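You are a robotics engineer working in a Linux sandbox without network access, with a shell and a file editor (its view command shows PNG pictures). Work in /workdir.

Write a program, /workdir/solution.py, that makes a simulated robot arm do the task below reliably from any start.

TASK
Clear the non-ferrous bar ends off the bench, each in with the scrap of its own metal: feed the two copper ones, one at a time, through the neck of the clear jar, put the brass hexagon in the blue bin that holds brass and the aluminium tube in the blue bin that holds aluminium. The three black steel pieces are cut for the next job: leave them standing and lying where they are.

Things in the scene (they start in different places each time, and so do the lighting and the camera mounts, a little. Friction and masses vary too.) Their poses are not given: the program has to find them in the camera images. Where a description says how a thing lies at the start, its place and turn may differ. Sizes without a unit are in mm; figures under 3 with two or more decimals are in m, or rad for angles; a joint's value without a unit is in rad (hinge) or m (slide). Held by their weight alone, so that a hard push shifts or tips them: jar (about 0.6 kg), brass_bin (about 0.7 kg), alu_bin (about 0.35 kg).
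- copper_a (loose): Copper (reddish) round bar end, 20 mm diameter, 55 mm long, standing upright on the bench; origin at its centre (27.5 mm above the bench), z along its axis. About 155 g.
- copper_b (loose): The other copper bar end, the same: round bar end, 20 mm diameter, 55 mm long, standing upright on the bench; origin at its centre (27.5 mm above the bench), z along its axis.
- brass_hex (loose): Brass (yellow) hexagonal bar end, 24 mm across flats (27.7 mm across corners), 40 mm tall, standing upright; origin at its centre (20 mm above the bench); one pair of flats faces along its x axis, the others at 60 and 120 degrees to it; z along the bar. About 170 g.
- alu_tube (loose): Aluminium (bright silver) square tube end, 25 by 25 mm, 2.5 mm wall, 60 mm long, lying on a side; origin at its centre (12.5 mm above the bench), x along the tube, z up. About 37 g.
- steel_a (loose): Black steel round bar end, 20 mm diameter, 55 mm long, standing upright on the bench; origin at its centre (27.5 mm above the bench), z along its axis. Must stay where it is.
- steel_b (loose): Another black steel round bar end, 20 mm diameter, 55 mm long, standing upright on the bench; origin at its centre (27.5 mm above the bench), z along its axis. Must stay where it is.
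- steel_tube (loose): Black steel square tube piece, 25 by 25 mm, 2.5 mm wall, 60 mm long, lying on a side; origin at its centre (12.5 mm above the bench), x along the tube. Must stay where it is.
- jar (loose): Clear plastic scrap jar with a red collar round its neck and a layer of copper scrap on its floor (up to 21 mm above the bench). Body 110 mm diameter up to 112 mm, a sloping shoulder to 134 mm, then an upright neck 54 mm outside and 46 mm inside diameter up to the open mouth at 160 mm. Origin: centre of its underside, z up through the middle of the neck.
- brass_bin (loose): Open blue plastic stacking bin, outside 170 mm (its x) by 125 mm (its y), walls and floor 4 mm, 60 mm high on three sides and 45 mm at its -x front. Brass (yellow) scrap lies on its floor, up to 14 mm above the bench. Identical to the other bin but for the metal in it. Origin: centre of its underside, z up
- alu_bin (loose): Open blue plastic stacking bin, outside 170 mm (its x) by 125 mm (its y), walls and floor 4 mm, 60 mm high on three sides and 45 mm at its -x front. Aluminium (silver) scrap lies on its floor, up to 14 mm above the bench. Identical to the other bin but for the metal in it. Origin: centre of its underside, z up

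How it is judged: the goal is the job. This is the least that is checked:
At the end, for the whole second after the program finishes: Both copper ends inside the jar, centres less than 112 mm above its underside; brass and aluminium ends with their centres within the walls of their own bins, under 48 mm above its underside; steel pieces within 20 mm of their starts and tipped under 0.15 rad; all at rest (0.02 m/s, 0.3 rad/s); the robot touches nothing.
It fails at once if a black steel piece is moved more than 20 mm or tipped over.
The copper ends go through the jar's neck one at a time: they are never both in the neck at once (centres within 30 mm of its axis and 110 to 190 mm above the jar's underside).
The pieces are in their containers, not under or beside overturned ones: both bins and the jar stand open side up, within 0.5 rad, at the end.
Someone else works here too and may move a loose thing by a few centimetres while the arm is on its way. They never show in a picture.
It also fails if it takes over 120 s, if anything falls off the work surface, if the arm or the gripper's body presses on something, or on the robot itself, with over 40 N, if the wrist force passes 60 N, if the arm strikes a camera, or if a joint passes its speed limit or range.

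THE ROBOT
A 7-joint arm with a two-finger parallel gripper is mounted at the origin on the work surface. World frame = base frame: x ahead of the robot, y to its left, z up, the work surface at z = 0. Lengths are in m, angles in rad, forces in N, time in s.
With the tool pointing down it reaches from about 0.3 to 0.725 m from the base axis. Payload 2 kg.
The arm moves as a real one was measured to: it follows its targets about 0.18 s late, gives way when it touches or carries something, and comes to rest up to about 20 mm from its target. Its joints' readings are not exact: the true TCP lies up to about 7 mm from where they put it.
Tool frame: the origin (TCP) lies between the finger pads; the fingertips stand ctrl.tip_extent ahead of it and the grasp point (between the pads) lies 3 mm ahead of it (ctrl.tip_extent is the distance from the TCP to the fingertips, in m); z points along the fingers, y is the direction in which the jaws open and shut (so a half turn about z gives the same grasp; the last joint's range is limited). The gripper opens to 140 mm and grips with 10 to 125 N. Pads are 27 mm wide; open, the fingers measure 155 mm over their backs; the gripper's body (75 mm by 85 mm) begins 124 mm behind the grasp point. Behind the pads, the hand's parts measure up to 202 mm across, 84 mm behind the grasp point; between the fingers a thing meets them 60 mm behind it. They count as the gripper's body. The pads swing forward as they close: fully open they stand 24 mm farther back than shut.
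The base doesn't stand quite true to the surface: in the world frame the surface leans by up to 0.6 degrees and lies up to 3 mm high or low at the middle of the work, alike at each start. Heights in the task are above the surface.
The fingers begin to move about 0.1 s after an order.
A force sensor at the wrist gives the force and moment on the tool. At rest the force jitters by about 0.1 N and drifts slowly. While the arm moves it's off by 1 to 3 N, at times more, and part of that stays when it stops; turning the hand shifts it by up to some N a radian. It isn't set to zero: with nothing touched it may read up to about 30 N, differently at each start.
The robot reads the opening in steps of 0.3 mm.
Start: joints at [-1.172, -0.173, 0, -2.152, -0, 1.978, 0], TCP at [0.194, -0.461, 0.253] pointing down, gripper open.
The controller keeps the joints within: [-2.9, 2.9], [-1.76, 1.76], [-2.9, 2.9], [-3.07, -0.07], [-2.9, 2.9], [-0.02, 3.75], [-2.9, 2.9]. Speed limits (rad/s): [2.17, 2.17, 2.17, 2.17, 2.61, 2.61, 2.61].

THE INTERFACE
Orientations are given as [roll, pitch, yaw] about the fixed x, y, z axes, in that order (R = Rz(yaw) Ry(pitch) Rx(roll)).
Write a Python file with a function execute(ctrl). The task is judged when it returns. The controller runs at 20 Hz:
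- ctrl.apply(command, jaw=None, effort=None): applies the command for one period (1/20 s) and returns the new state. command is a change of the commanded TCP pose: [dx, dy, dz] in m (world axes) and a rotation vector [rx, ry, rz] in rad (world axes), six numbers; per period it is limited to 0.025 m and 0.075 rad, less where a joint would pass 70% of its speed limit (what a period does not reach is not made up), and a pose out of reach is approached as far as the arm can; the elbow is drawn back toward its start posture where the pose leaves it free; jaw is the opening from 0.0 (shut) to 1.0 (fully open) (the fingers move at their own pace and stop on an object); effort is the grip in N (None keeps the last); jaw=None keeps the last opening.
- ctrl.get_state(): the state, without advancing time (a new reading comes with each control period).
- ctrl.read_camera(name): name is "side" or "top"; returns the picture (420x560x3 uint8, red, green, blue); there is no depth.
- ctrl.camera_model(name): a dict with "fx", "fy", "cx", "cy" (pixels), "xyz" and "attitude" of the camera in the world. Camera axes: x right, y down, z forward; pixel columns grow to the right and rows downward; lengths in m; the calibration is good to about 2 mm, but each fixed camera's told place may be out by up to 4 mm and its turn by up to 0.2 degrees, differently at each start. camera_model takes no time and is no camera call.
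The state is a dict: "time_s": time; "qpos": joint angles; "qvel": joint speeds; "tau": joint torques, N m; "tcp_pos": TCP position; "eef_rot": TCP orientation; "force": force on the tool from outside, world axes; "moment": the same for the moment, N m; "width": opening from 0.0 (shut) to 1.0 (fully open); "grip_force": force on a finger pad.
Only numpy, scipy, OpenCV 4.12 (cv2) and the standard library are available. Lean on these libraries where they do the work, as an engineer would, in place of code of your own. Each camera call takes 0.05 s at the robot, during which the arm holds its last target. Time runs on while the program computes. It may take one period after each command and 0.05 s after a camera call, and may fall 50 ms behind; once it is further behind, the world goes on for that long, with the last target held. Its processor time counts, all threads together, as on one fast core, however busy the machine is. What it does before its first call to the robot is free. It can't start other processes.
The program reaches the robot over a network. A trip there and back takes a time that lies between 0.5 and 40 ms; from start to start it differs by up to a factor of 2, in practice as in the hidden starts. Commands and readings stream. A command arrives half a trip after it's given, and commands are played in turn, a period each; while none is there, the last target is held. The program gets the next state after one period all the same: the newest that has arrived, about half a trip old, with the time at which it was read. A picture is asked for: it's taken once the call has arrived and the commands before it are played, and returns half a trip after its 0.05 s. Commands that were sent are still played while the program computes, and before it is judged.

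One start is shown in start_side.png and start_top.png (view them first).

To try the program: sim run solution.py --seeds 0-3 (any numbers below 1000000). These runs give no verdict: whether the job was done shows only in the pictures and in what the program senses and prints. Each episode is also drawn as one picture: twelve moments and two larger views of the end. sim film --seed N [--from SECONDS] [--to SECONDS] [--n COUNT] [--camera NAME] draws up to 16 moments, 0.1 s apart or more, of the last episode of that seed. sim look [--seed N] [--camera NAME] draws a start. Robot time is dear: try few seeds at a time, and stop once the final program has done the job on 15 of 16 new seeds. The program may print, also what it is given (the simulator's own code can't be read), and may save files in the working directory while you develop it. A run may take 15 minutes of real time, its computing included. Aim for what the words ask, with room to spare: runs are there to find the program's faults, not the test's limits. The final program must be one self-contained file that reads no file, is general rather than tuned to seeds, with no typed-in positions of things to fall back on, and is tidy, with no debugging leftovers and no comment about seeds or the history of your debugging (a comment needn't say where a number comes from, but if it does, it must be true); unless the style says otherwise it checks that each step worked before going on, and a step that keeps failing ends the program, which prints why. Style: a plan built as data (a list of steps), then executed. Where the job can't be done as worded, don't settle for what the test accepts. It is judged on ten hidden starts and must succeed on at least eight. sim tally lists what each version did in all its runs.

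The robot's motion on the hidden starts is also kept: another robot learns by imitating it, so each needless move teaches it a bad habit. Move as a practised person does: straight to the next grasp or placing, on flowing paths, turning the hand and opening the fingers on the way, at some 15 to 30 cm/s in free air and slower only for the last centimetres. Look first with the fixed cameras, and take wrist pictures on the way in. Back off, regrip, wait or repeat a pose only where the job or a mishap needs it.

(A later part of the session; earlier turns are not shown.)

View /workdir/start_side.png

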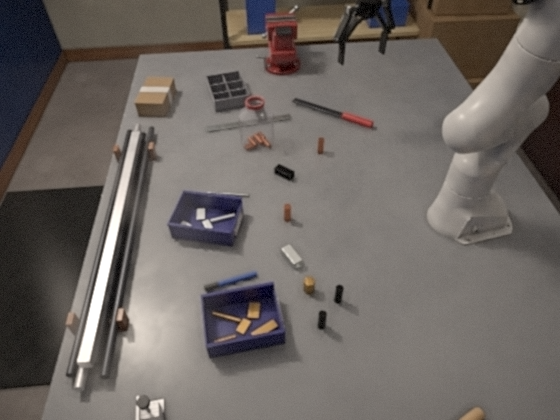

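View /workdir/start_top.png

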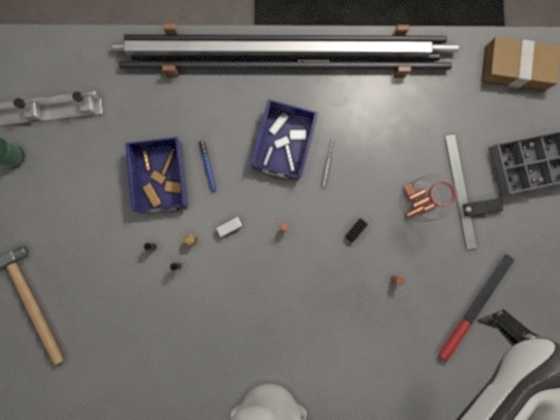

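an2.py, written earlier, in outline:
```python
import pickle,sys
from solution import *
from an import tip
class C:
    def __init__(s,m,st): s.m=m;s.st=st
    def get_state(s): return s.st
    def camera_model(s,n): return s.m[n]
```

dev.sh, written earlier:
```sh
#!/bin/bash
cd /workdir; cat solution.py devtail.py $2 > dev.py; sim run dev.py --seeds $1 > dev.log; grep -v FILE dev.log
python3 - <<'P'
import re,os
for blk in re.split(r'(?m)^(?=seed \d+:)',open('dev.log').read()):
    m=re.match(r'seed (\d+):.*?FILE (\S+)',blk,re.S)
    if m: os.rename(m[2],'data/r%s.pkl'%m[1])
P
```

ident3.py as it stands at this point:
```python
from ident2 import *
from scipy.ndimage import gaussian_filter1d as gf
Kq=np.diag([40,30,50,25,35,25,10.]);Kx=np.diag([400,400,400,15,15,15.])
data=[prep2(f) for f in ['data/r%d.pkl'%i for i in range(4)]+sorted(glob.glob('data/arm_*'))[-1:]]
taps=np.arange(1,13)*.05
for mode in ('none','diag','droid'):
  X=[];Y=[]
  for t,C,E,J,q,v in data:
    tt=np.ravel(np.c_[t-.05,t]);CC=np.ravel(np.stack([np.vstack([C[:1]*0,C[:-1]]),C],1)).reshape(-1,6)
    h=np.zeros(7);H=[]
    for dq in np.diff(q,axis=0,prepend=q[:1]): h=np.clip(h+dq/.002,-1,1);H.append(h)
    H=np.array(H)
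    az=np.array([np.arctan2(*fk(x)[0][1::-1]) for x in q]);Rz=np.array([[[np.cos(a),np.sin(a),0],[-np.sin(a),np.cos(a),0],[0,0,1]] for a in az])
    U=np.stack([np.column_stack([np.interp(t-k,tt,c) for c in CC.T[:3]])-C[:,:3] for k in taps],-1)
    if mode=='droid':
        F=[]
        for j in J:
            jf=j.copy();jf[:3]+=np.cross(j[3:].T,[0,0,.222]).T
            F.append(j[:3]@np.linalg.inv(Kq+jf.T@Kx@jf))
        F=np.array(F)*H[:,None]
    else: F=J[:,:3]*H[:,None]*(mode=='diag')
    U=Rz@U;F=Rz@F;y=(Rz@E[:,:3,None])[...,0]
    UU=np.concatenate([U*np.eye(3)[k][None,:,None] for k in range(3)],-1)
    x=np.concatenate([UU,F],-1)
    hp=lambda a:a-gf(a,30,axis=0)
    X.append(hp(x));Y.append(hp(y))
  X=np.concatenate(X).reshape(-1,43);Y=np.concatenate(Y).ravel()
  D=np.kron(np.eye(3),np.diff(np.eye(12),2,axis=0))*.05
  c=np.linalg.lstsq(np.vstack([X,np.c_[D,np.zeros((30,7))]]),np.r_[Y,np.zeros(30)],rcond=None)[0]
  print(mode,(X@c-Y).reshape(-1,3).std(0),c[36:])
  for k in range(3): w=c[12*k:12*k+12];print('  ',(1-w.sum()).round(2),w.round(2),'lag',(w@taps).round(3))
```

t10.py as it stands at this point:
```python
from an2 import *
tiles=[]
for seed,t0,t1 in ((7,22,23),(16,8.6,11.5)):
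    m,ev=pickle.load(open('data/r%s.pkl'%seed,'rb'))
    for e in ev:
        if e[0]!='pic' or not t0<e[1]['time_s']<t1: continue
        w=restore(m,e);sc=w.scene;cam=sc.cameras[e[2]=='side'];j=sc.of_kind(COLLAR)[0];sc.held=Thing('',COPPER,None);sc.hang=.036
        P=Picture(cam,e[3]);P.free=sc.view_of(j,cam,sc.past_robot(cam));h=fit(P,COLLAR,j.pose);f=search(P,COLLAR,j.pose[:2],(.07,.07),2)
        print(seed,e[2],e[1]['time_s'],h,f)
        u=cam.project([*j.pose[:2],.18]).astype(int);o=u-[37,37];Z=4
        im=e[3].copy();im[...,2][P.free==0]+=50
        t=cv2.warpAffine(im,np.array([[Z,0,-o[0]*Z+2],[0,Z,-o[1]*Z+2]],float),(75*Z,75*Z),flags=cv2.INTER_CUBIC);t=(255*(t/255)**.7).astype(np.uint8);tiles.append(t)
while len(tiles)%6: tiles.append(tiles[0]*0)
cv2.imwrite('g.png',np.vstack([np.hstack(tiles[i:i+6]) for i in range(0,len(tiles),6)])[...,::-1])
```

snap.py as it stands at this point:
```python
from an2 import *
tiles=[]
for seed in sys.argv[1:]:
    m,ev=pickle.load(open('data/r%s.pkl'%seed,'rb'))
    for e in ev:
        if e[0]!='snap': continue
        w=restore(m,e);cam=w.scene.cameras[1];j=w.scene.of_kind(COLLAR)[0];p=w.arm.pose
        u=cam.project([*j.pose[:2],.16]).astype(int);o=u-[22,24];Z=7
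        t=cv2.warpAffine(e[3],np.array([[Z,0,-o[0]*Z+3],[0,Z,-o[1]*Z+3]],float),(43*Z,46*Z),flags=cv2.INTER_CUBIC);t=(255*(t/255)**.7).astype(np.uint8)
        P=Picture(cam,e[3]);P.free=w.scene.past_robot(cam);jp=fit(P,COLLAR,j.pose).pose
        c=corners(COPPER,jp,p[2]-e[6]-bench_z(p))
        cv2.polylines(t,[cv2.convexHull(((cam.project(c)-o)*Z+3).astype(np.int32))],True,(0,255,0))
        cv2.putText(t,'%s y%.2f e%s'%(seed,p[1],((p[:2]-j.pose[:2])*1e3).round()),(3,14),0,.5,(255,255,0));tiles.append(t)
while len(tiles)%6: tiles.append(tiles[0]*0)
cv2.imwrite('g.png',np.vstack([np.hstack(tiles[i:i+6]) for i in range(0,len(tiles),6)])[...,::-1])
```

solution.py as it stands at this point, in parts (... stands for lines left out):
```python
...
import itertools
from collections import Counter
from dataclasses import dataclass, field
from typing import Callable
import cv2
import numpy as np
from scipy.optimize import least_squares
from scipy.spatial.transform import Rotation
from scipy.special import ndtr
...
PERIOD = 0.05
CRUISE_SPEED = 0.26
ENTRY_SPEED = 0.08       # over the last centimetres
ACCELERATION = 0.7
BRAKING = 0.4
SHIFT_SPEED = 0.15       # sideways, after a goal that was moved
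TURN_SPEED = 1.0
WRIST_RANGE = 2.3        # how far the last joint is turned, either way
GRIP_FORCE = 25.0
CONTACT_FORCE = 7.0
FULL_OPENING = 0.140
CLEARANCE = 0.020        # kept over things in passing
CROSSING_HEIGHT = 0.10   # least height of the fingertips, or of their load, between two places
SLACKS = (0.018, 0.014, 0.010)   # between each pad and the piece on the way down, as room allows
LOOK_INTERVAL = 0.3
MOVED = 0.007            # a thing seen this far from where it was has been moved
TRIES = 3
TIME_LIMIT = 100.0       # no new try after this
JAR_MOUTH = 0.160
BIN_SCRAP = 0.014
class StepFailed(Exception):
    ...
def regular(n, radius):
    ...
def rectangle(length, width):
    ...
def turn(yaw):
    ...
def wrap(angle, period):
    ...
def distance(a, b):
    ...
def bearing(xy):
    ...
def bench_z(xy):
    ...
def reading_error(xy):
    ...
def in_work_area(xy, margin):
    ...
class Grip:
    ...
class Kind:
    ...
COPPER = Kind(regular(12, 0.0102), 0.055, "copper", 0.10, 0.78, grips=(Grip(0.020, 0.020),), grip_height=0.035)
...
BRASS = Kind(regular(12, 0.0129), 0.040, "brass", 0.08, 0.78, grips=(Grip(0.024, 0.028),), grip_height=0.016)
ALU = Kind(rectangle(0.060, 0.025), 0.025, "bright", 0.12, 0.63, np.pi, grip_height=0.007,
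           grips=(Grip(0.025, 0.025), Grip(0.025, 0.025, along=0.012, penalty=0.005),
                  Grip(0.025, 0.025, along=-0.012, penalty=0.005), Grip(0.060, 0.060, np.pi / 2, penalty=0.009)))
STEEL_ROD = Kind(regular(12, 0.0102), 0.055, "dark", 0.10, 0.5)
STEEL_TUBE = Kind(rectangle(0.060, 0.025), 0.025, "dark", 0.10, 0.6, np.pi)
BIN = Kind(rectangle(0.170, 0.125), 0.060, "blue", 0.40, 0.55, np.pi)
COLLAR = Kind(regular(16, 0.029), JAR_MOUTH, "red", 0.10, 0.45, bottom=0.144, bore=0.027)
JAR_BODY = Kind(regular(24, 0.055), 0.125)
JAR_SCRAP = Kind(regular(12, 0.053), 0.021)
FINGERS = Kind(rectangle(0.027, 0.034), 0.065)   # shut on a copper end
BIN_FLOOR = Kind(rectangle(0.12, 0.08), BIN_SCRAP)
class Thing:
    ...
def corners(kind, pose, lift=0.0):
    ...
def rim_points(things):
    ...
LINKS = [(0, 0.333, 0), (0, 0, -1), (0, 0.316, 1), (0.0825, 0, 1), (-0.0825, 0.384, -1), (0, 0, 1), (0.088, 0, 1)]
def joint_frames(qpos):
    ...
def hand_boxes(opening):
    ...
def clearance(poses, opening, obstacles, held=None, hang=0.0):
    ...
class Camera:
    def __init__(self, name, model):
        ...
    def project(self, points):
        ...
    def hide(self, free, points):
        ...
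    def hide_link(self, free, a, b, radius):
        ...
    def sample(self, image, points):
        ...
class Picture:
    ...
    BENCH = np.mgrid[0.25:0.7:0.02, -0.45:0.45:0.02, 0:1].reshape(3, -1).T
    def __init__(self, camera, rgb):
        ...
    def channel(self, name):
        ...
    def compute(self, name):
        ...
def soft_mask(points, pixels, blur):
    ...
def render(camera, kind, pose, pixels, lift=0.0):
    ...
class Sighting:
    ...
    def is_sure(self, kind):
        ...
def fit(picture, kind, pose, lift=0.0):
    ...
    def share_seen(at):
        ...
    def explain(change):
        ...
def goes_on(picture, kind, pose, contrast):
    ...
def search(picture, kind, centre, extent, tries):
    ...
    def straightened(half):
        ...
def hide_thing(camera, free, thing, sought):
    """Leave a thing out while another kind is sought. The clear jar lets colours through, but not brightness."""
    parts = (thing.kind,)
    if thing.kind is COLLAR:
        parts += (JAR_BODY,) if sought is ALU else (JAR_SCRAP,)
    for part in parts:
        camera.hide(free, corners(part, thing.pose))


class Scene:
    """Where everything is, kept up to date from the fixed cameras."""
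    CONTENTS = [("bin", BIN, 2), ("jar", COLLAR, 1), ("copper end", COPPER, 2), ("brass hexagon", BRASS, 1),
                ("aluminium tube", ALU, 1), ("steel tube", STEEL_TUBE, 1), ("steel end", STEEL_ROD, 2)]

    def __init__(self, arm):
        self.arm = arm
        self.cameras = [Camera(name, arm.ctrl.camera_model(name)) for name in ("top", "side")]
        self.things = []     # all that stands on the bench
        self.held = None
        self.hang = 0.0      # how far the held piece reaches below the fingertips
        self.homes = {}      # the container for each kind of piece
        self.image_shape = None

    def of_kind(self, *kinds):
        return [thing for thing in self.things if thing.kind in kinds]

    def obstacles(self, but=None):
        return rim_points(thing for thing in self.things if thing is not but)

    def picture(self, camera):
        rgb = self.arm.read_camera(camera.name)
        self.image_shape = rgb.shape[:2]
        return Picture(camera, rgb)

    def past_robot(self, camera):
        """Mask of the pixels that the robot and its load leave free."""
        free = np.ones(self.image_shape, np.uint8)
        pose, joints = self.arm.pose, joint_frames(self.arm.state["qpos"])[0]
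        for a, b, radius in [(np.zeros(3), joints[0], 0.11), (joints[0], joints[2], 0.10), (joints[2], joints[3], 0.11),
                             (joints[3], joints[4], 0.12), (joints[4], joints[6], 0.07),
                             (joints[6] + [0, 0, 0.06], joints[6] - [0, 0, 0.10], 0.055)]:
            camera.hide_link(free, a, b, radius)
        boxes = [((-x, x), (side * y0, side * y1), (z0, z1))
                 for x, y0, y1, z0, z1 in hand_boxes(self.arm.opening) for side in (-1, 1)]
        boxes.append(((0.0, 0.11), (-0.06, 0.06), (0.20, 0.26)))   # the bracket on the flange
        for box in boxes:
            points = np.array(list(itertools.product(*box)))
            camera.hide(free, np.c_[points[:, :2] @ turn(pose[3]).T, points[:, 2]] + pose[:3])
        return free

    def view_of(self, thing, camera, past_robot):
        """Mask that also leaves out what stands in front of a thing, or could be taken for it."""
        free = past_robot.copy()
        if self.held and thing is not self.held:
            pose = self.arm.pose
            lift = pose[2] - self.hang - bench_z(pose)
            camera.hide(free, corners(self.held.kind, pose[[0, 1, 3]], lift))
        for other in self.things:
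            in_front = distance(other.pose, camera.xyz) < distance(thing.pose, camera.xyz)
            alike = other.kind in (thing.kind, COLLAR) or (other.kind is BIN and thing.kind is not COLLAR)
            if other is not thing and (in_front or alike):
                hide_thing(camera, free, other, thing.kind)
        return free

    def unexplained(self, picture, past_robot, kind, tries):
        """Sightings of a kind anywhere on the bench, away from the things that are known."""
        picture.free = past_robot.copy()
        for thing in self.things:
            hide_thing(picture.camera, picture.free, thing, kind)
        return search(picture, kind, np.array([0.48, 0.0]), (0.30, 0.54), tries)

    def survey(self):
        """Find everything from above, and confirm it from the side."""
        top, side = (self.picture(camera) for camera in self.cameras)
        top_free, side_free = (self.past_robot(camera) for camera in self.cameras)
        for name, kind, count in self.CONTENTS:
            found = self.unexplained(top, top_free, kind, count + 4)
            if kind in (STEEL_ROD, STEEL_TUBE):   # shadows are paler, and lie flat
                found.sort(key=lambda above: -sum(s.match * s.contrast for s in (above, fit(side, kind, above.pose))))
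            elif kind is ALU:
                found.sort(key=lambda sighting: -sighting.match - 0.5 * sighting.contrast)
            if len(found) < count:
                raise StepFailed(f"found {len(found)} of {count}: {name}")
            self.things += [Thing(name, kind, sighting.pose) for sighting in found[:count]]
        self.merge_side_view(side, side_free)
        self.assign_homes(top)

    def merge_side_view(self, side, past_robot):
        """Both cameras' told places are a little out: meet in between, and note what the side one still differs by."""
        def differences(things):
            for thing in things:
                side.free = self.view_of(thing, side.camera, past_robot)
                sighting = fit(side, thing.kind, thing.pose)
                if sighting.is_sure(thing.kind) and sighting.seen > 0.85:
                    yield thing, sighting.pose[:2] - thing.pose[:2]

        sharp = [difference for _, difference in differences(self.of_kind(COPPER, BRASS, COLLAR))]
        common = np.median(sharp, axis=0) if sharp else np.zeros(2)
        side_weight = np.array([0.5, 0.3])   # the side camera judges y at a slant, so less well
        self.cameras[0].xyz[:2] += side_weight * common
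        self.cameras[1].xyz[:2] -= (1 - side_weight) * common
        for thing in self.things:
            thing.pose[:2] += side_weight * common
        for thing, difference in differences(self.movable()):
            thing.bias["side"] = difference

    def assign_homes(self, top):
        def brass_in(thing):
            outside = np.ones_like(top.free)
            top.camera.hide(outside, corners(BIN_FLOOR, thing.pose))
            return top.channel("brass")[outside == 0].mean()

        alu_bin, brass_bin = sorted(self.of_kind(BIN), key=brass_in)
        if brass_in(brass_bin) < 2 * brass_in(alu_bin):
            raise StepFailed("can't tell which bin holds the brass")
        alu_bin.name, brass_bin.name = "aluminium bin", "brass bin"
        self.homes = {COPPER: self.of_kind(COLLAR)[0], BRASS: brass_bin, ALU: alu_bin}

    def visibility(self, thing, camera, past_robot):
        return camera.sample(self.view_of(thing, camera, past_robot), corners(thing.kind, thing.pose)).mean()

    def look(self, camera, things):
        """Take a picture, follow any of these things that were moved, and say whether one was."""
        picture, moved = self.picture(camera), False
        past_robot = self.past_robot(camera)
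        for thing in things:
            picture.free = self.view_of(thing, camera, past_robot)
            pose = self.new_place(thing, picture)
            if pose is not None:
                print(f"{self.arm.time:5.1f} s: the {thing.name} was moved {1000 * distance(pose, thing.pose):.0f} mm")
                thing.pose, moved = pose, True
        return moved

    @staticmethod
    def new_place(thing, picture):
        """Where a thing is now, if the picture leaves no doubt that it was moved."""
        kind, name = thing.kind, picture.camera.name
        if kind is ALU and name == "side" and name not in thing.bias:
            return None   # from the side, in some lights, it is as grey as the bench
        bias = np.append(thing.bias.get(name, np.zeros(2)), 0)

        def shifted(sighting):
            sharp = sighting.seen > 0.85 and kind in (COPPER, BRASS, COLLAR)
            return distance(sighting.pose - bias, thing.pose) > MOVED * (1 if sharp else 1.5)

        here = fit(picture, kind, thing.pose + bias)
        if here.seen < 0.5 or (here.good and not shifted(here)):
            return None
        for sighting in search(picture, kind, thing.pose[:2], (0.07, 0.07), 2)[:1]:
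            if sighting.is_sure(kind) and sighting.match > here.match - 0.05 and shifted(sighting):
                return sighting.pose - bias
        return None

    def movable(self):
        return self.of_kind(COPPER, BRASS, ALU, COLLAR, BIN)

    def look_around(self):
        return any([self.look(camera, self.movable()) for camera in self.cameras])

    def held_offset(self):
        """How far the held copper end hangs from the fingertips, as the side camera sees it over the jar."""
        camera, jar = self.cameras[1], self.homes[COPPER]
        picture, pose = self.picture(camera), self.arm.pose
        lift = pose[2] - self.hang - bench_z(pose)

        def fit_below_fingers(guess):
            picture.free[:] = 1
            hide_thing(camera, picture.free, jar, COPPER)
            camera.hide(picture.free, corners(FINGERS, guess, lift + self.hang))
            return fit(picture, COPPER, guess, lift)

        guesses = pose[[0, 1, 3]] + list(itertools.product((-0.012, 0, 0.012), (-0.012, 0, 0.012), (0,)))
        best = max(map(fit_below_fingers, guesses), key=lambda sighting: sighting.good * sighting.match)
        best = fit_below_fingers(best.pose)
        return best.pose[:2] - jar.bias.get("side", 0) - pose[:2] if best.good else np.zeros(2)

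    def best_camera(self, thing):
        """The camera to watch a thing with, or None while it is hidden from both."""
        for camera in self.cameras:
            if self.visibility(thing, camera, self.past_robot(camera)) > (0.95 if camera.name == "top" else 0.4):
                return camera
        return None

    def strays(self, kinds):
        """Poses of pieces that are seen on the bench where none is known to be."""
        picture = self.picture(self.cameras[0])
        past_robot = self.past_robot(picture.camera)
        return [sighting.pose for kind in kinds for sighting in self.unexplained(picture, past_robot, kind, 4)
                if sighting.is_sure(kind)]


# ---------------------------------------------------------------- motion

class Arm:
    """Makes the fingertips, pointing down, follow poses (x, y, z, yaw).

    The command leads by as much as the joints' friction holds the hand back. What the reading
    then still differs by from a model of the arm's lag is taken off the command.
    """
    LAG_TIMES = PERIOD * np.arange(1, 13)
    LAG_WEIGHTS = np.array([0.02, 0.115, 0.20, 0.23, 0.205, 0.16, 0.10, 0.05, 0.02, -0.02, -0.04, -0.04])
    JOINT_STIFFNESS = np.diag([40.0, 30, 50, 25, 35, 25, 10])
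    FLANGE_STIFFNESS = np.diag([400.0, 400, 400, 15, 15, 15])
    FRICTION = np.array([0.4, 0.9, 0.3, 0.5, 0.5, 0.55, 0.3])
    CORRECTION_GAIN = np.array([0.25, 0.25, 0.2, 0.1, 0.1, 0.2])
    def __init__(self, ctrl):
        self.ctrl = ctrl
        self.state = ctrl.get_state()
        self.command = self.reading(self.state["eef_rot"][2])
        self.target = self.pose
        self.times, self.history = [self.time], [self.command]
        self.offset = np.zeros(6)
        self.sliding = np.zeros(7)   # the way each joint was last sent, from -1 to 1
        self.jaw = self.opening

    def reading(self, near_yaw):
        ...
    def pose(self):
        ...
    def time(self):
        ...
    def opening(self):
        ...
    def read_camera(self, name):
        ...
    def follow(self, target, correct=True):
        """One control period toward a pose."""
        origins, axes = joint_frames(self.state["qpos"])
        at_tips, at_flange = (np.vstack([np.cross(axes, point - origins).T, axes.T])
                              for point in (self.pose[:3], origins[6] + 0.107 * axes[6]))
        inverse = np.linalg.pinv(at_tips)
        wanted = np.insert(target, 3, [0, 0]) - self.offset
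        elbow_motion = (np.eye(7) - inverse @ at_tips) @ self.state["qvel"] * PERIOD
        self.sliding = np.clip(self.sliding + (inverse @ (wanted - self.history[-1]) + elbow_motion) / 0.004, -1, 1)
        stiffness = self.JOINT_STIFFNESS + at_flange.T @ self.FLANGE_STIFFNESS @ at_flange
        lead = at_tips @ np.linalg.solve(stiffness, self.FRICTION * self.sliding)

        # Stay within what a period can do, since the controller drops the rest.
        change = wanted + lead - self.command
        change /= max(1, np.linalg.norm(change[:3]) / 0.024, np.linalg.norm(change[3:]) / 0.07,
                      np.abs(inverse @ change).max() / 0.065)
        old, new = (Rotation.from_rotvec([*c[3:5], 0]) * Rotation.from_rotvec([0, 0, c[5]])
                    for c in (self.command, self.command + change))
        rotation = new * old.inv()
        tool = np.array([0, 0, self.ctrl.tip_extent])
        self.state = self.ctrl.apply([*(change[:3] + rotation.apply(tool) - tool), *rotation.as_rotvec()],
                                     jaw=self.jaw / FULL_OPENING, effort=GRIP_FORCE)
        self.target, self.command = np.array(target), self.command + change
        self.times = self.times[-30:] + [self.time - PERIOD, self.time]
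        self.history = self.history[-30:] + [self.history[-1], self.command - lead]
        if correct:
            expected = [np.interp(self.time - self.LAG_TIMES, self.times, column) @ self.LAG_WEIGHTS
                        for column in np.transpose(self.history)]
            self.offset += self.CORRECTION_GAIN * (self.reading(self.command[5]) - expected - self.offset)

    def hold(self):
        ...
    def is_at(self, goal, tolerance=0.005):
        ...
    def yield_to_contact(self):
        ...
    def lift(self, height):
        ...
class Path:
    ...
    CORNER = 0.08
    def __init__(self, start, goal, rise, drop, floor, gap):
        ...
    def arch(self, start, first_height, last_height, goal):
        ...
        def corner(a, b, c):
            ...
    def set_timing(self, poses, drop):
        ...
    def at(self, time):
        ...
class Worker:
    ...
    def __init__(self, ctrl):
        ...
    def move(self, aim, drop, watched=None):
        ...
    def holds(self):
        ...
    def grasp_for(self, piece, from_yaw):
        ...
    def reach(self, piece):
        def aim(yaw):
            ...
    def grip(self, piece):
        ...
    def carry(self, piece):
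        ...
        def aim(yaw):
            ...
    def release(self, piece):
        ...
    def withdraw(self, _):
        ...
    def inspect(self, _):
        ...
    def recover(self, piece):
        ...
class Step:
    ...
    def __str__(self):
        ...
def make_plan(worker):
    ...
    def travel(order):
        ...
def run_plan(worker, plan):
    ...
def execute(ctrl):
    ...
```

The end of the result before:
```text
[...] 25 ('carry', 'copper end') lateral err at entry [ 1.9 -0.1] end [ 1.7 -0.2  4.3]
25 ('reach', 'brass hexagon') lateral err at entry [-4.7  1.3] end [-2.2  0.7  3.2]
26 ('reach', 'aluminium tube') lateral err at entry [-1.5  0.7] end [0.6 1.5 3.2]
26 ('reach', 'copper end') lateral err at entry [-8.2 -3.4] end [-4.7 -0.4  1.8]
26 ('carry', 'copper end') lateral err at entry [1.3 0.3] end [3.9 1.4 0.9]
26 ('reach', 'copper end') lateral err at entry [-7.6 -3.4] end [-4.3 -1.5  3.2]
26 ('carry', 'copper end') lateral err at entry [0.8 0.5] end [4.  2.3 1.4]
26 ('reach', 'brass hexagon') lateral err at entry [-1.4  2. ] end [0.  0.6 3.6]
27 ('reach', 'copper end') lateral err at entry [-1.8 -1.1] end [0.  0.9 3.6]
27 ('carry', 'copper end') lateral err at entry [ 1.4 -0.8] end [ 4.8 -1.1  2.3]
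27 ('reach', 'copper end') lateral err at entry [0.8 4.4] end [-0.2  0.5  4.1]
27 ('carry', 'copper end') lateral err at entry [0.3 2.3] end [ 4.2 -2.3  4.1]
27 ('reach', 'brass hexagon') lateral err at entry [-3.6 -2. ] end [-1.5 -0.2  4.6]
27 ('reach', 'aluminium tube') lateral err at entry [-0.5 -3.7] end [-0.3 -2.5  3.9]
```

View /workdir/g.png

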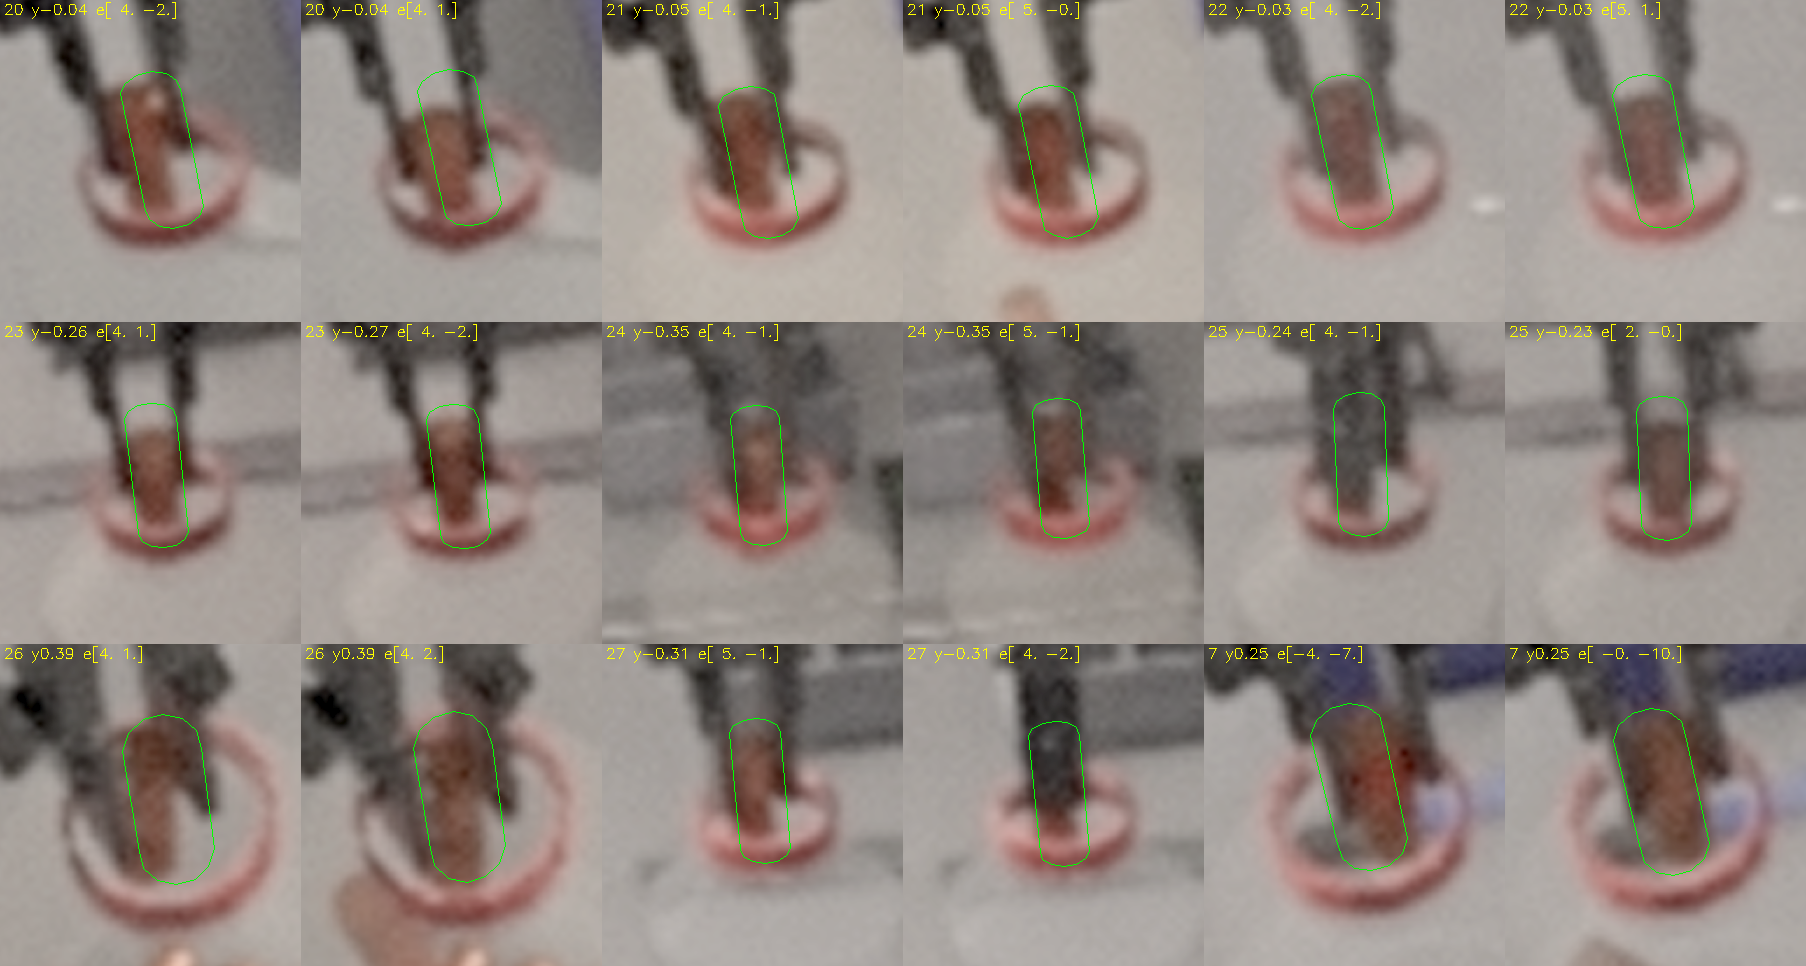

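```bash
cd /workdir; cat > ident4.py <<'E'
import pickle
from solution import *
from scipy.ndimage import gaussian_filter1d as gf
np.set_printoptions(precision=3,suppress=True,linewidth=200)
class F:
    tip_extent=.022
    def get_state(s): return s.st
    def apply(s,c,jaw,effort): s.c=c;return s.next
X=[];Y=[];taps=np.arange(1,21)*.05
for seed in range(20,28):
    m,ev=pickle.load(open('data/r%d.pkl'%seed,'rb'));A=[e for e in ev if e[0]=='apply'];f=F();f.st=ev[0][4];arm=Arm(f)
    t=[];H=[];M=[];step='';cor=[]
    for e in ev:
        if e[0]=='begin': step=e[2]
        if e[0]=='apply': cor.append(step not in('grip','release'))
    for e,n,c in zip(A,A[1:],cor):
        f.next=e[1];arm.follow(n[4],c);t.append(arm.time);H.append(arm.history[-1]);M.append(arm.reading(arm.command[5]))
    t,H,M=map(np.array,(t,H,M));tt=np.ravel(np.c_[t-.05,t]);HH=np.stack([np.vstack([H[:1],H[:-1]]),H],1).reshape(-1,6)
    U=np.stack([np.column_stack([np.interp(t-k,tt,c) for c in HH.T[:3]]) for k in taps],-1)
    exp=U[...,:12]@Arm.LAG_WEIGHTS
    cyl=lambda P:np.stack([np.hypot(P[:,0],P[:,1]),np.arctan2(P[:,1],P[:,0])*np.hypot(exp[:,0],exp[:,1]),P[:,2]],1)
    Uc=np.stack([cyl(U[...,k]) for k in range(20)],-1);ec=cyl(exp);r=cyl(M[:,:3])-ec
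    X.append(Uc-ec[...,None]);Y.append(r)
X=np.concatenate(X);Y=np.concatenate(Y);print('resid std',Y.std(0),Y.mean(0))
for j in range(3):
    for cross in (0,1):
        x=X.reshape(len(X),-1) if cross else X[:,j];n=x.shape[1]//20
        D=np.kron(np.eye(n),np.diff(np.eye(20),2,axis=0))*.3
        c=np.linalg.lstsq(np.block([[x,np.ones((len(x),1))],[D,np.zeros((len(D),1))]]),np.r_[Y[:,j],np.zeros(len(D))],rcond=None)[0]
        print('rtz'[j],'cross',cross,(x@c[:-1]+c[-1]-Y[:,j]).std().round(4),c[-1].round(4))
        for w in c[:-1].reshape(n,20): print('     ',w.round(2),'extra lag %.3f'%(w@(taps-.196)))
E
python3 ident4.py; cat > snap2.py <<'E'
from an2 import *
tiles=[]
for seed in sys.argv[1:]:
    m,ev=pickle.load(open('data/r%s.pkl'%seed,'rb'))
    for i,e in enumerate(ev):
        if e[0]!='snap': continue
        hang=e[6];e=[x for x in ev[i:] if x[0]=='pic'][0]
        w=restore(m,e);cam=w.scene.cameras[0];j=w.scene.of_kind(COLLAR)[0];p=w.arm.pose
        u=cam.project([*j.pose[:2],.16]).astype(int);o=u-[22,24];Z=7
        t=cv2.warpAffine(e[3],np.array([[Z,0,-o[0]*Z+3],[0,Z,-o[1]*Z+3]],float),(43*Z,46*Z),flags=cv2.INTER_CUBIC);t=(255*(t/255)**.6).astype(np.uint8)
        c=corners(COPPER,p[[0,1,3]],p[2]-hang-bench_z(p))
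        cv2.polylines(t,[cv2.convexHull(((cam.project(c)-o)*Z+3).astype(np.int32))],True,(0,255,0))
        cv2.putText(t,'%s y%.2f e%s'%(seed,p[1],((p[:2]-j.pose[:2])*1e3).round()),(3,14),0,.5,(255,255,0));tiles.append(t)
while len(tiles)%6: tiles.append(tiles[0]*0)
cv2.imwrite('g.png',np.vstack([np.hstack(tiles[i:i+6]) for i in range(0,len(tiles),6)])[...,::-1])
E
python3 snap2.py 23 24 25 26 27 7
```

View /workdir/g.png

```text
resid std [0.005 0.004 0.003] [-0.006  0.    -0.005]
r cross 0 0.0041 -0.0055
      [-0.06 -0.04 -0.02 -0.01 -0.01 -0.01 -0.01 -0.01 -0.01 -0.    0.01  0.01  0.02  0.02  0.01  0.01  0.01  0.   -0.   -0.01] extra lag 0.039
r cross 1 0.0037 -0.0055
      [-0.06 -0.05 -0.05 -0.05 -0.05 -0.04 -0.04 -0.03 -0.01  0.01  0.02  0.03  0.03  0.02  0.01  0.01 -0.   -0.   -0.   -0.  ] extra lag 0.040
      [ 0.06  0.05  0.03  0.02  0.02  0.01  0.01  0.01  0.01  0.01  0.01  0.   -0.01 -0.01 -0.02 -0.02 -0.02 -0.01  0.01  0.04] extra lag -0.002
      [-0.09 -0.08 -0.07 -0.06 -0.06 -0.05 -0.04 -0.03 -0.02 -0.01 -0.   -0.   -0.   -0.   -0.01 -0.   -0.    0.    0.01  0.01] extra lag -0.005
t cross 0 0.0027 -0.0002
      [-0.03 -0.04 -0.05 -0.05 -0.05 -0.04 -0.03 -0.03 -0.02 -0.02 -0.02 -0.01 -0.    0.01  0.02  0.02  0.02  0.01 -0.01 -0.04] extra lag -0.028
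t cross 1 0.0027 -0.0002
      [-0.02 -0.01  0.    0.01  0.01  0.01  0.01  0.   -0.   -0.01 -0.01 -0.   -0.   -0.    0.    0.01  0.01  0.   -0.   -0.01] extra lag 0.002
      [-0.03 -0.04 -0.05 -0.05 -0.05 -0.05 -0.04 -0.03 -0.03 -0.02 -0.02 -0.01 -0.    0.01  0.02  0.03  0.02  0.01 -0.01 -0.05] extra lag -0.028
      [ 0.04  0.03  0.03  0.04  0.04  0.03  0.03  0.02  0.01  0.   -0.   -0.01 -0.01 -0.01 -0.    0.    0.    0.   -0.   -0.01] extra lag -0.005
z cross 0 0.0025 -0.005
      [-0.11 -0.09 -0.08 -0.07 -0.07 -0.06 -0.05 -0.04 -0.02  0.    0.01  0.01  0.   -0.01 -0.03 -0.03 -0.03 -0.01  0.02  0.06] extra lag 0.001
z cross 1 0.002 -0.0052
      [-0.04 -0.04 -0.05 -0.06 -0.07 -0.08 -0.08 -0.06 -0.04 -0.01  0.01  0.02  0.01  0.   -0.   -0.01 -0.01 -0.    0.01  0.04] extra lag 0.003
      [ 0.03  0.03  0.03  0.03  0.03  0.03  0.02  0.02  0.01  0.   -0.   -0.01 -0.01 -0.   -0.    0.    0.    0.   -0.   -0.01] extra lag -0.005
      [-0.09 -0.07 -0.06 -0.05 -0.04 -0.04 -0.03 -0.02 -0.01  0.    0.01  0.01 -0.   -0.01 -0.03 -0.03 -0.03 -0.01  0.02  0.05] extra lag -0.000
```

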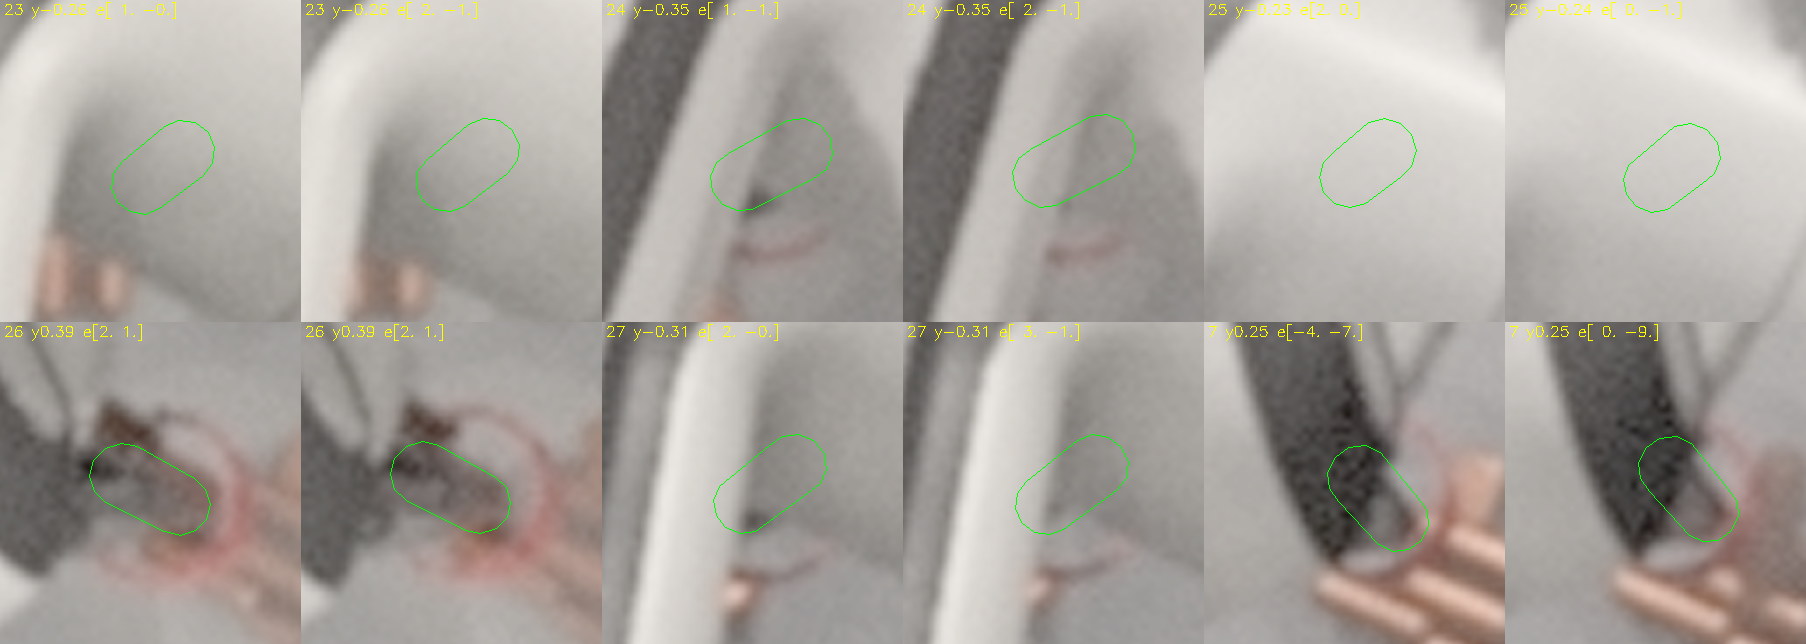

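```bash
cd /workdir; python3 - <<'E'
s=open('solution.py').read()
def rep(a,b):
    global s
    assert s.count(a)==1,a
    s=s.replace(a,b)
rep("    CORRECTION_GAIN","    EXTRA_LAG = np.array([0.045, -0.025])   # when reaching out, and when swinging about the base\n    CORRECTION_GAIN")
rep("        self.sliding = np.zeros(7) ","        self.velocity = np.zeros(2)\n        self.sliding = np.zeros(7) ")
rep("self.FRICTION * self.sliding)\n","""self.FRICTION * self.sliding)
        elapsed = PERIOD + self.time - self.times[-1]
        self.velocity += 0.4 * ((target - self.target)[:2] / elapsed - self.velocity)
        outward = turn(bearing(target))
        lead[:2] += outward @ (self.EXTRA_LAG * (self.velocity @ outward))
""")
open('solution.py','w').write(s)
E
./dev.sh 21,22,26 | grep -v grip; python3 an2.py 21 22 26 | grep lateral; python3 an.py 22 >/dev/null
```

View /workdir/f.png

```text
seed 21: ran (24.19 s, 0.57 s of it while the program computed)
  peaks (forces smoothed over 0.04 s; joint_speed as a share of its limit): {'wrist_N': 3.6, 'joint_speed': 0.59}
  printed:
     22.8 s: done
seed 22: ran (24.19 s, 0.55 s of it while the program computed)
  peaks (forces smoothed over 0.04 s; joint_speed as a share of its limit): {'wrist_N': 4.78, 'joint_speed': 0.5}
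  printed:
     22.8 s: done
seed 26: ran (23.78 s, 0.53 s of it while the program computed)
  peaks (forces smoothed over 0.04 s; joint_speed as a share of its limit): {'wrist_N': 4.2, 'joint_speed': 0.53}
  printed:
     22.4 s: done
seed 21 drawn, picture: /workdir/pics/film_61_21.png
seed 22 drawn, picture: /workdir/pics/film_61_22.png
seed 26 drawn, picture: /workdir/pics/film_61_26.png
3 run
21 ('reach', 'brass hexagon') lateral err at entry [1.1 3.1] end [1.  1.4 4.6]
21 ('reach', 'copper end') lateral err at entry [-3.4  0.3] end [-1.3 -0.3  2.7]
21 ('carry', 'copper end') lateral err at entry [-0.8  3. ] end [ 1.5 -2.1  3.8]
21 ('reach', 'copper end') lateral err at entry [-3.8  0.5] end [-1.9 -0.1  4.7]
21 ('carry', 'copper end') lateral err at entry [-5.5 -0. ] end [ 0.5 -0.   4.1]
21 ('reach', 'aluminium tube') lateral err at entry [-1.1  1.1] end [-1.2 -1.1  3.7]
22 ('reach', 'copper end') lateral err at entry [1.  3.3] end [0.1 0.2 3.6]
22 ('carry', 'copper end') lateral err at entry [-0.1  2.7] end [ 1.2 -2.5  4.8]
22 ('reach', 'brass hexagon') lateral err at entry [-3.  -0.2] end [-0.5 -0.3  3.5]
22 ('reach', 'copper end') lateral err at entry [-0.1 -0.1] end [0.2 0.8 3.6]
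22 ('carry', 'copper end') lateral err at entry [-2.6 -3.6] end [0.3 1.1 3.7]
22 ('reach', 'aluminium tube') lateral err at entry [0.2 0.5] end [ 0.8 -0.3  4.7]
26 ('reach', 'aluminium tube') lateral err at entry [1.4 2.5] end [1.2 1.5 3.5]
26 ('reach', 'copper end') lateral err at entry [-2.2  0.7] end [0.2 0.9 3.2]
26 ('carry', 'copper end') lateral err at entry [-3.3  1.4] end [ 1.7 -1.2  4.3]
26 ('reach', 'copper end') lateral err at entry [-0.5 -2.3] end [-0.2 -1.1  2.6]
26 ('carry', 'copper end') lateral err at entry [-3.8 -0.7] end [-0.2  0.5  4.2]
26 ('reach', 'brass hexagon') lateral err at entry [-1.5 -2.6] end [-0.3 -0.8  3.8]
```

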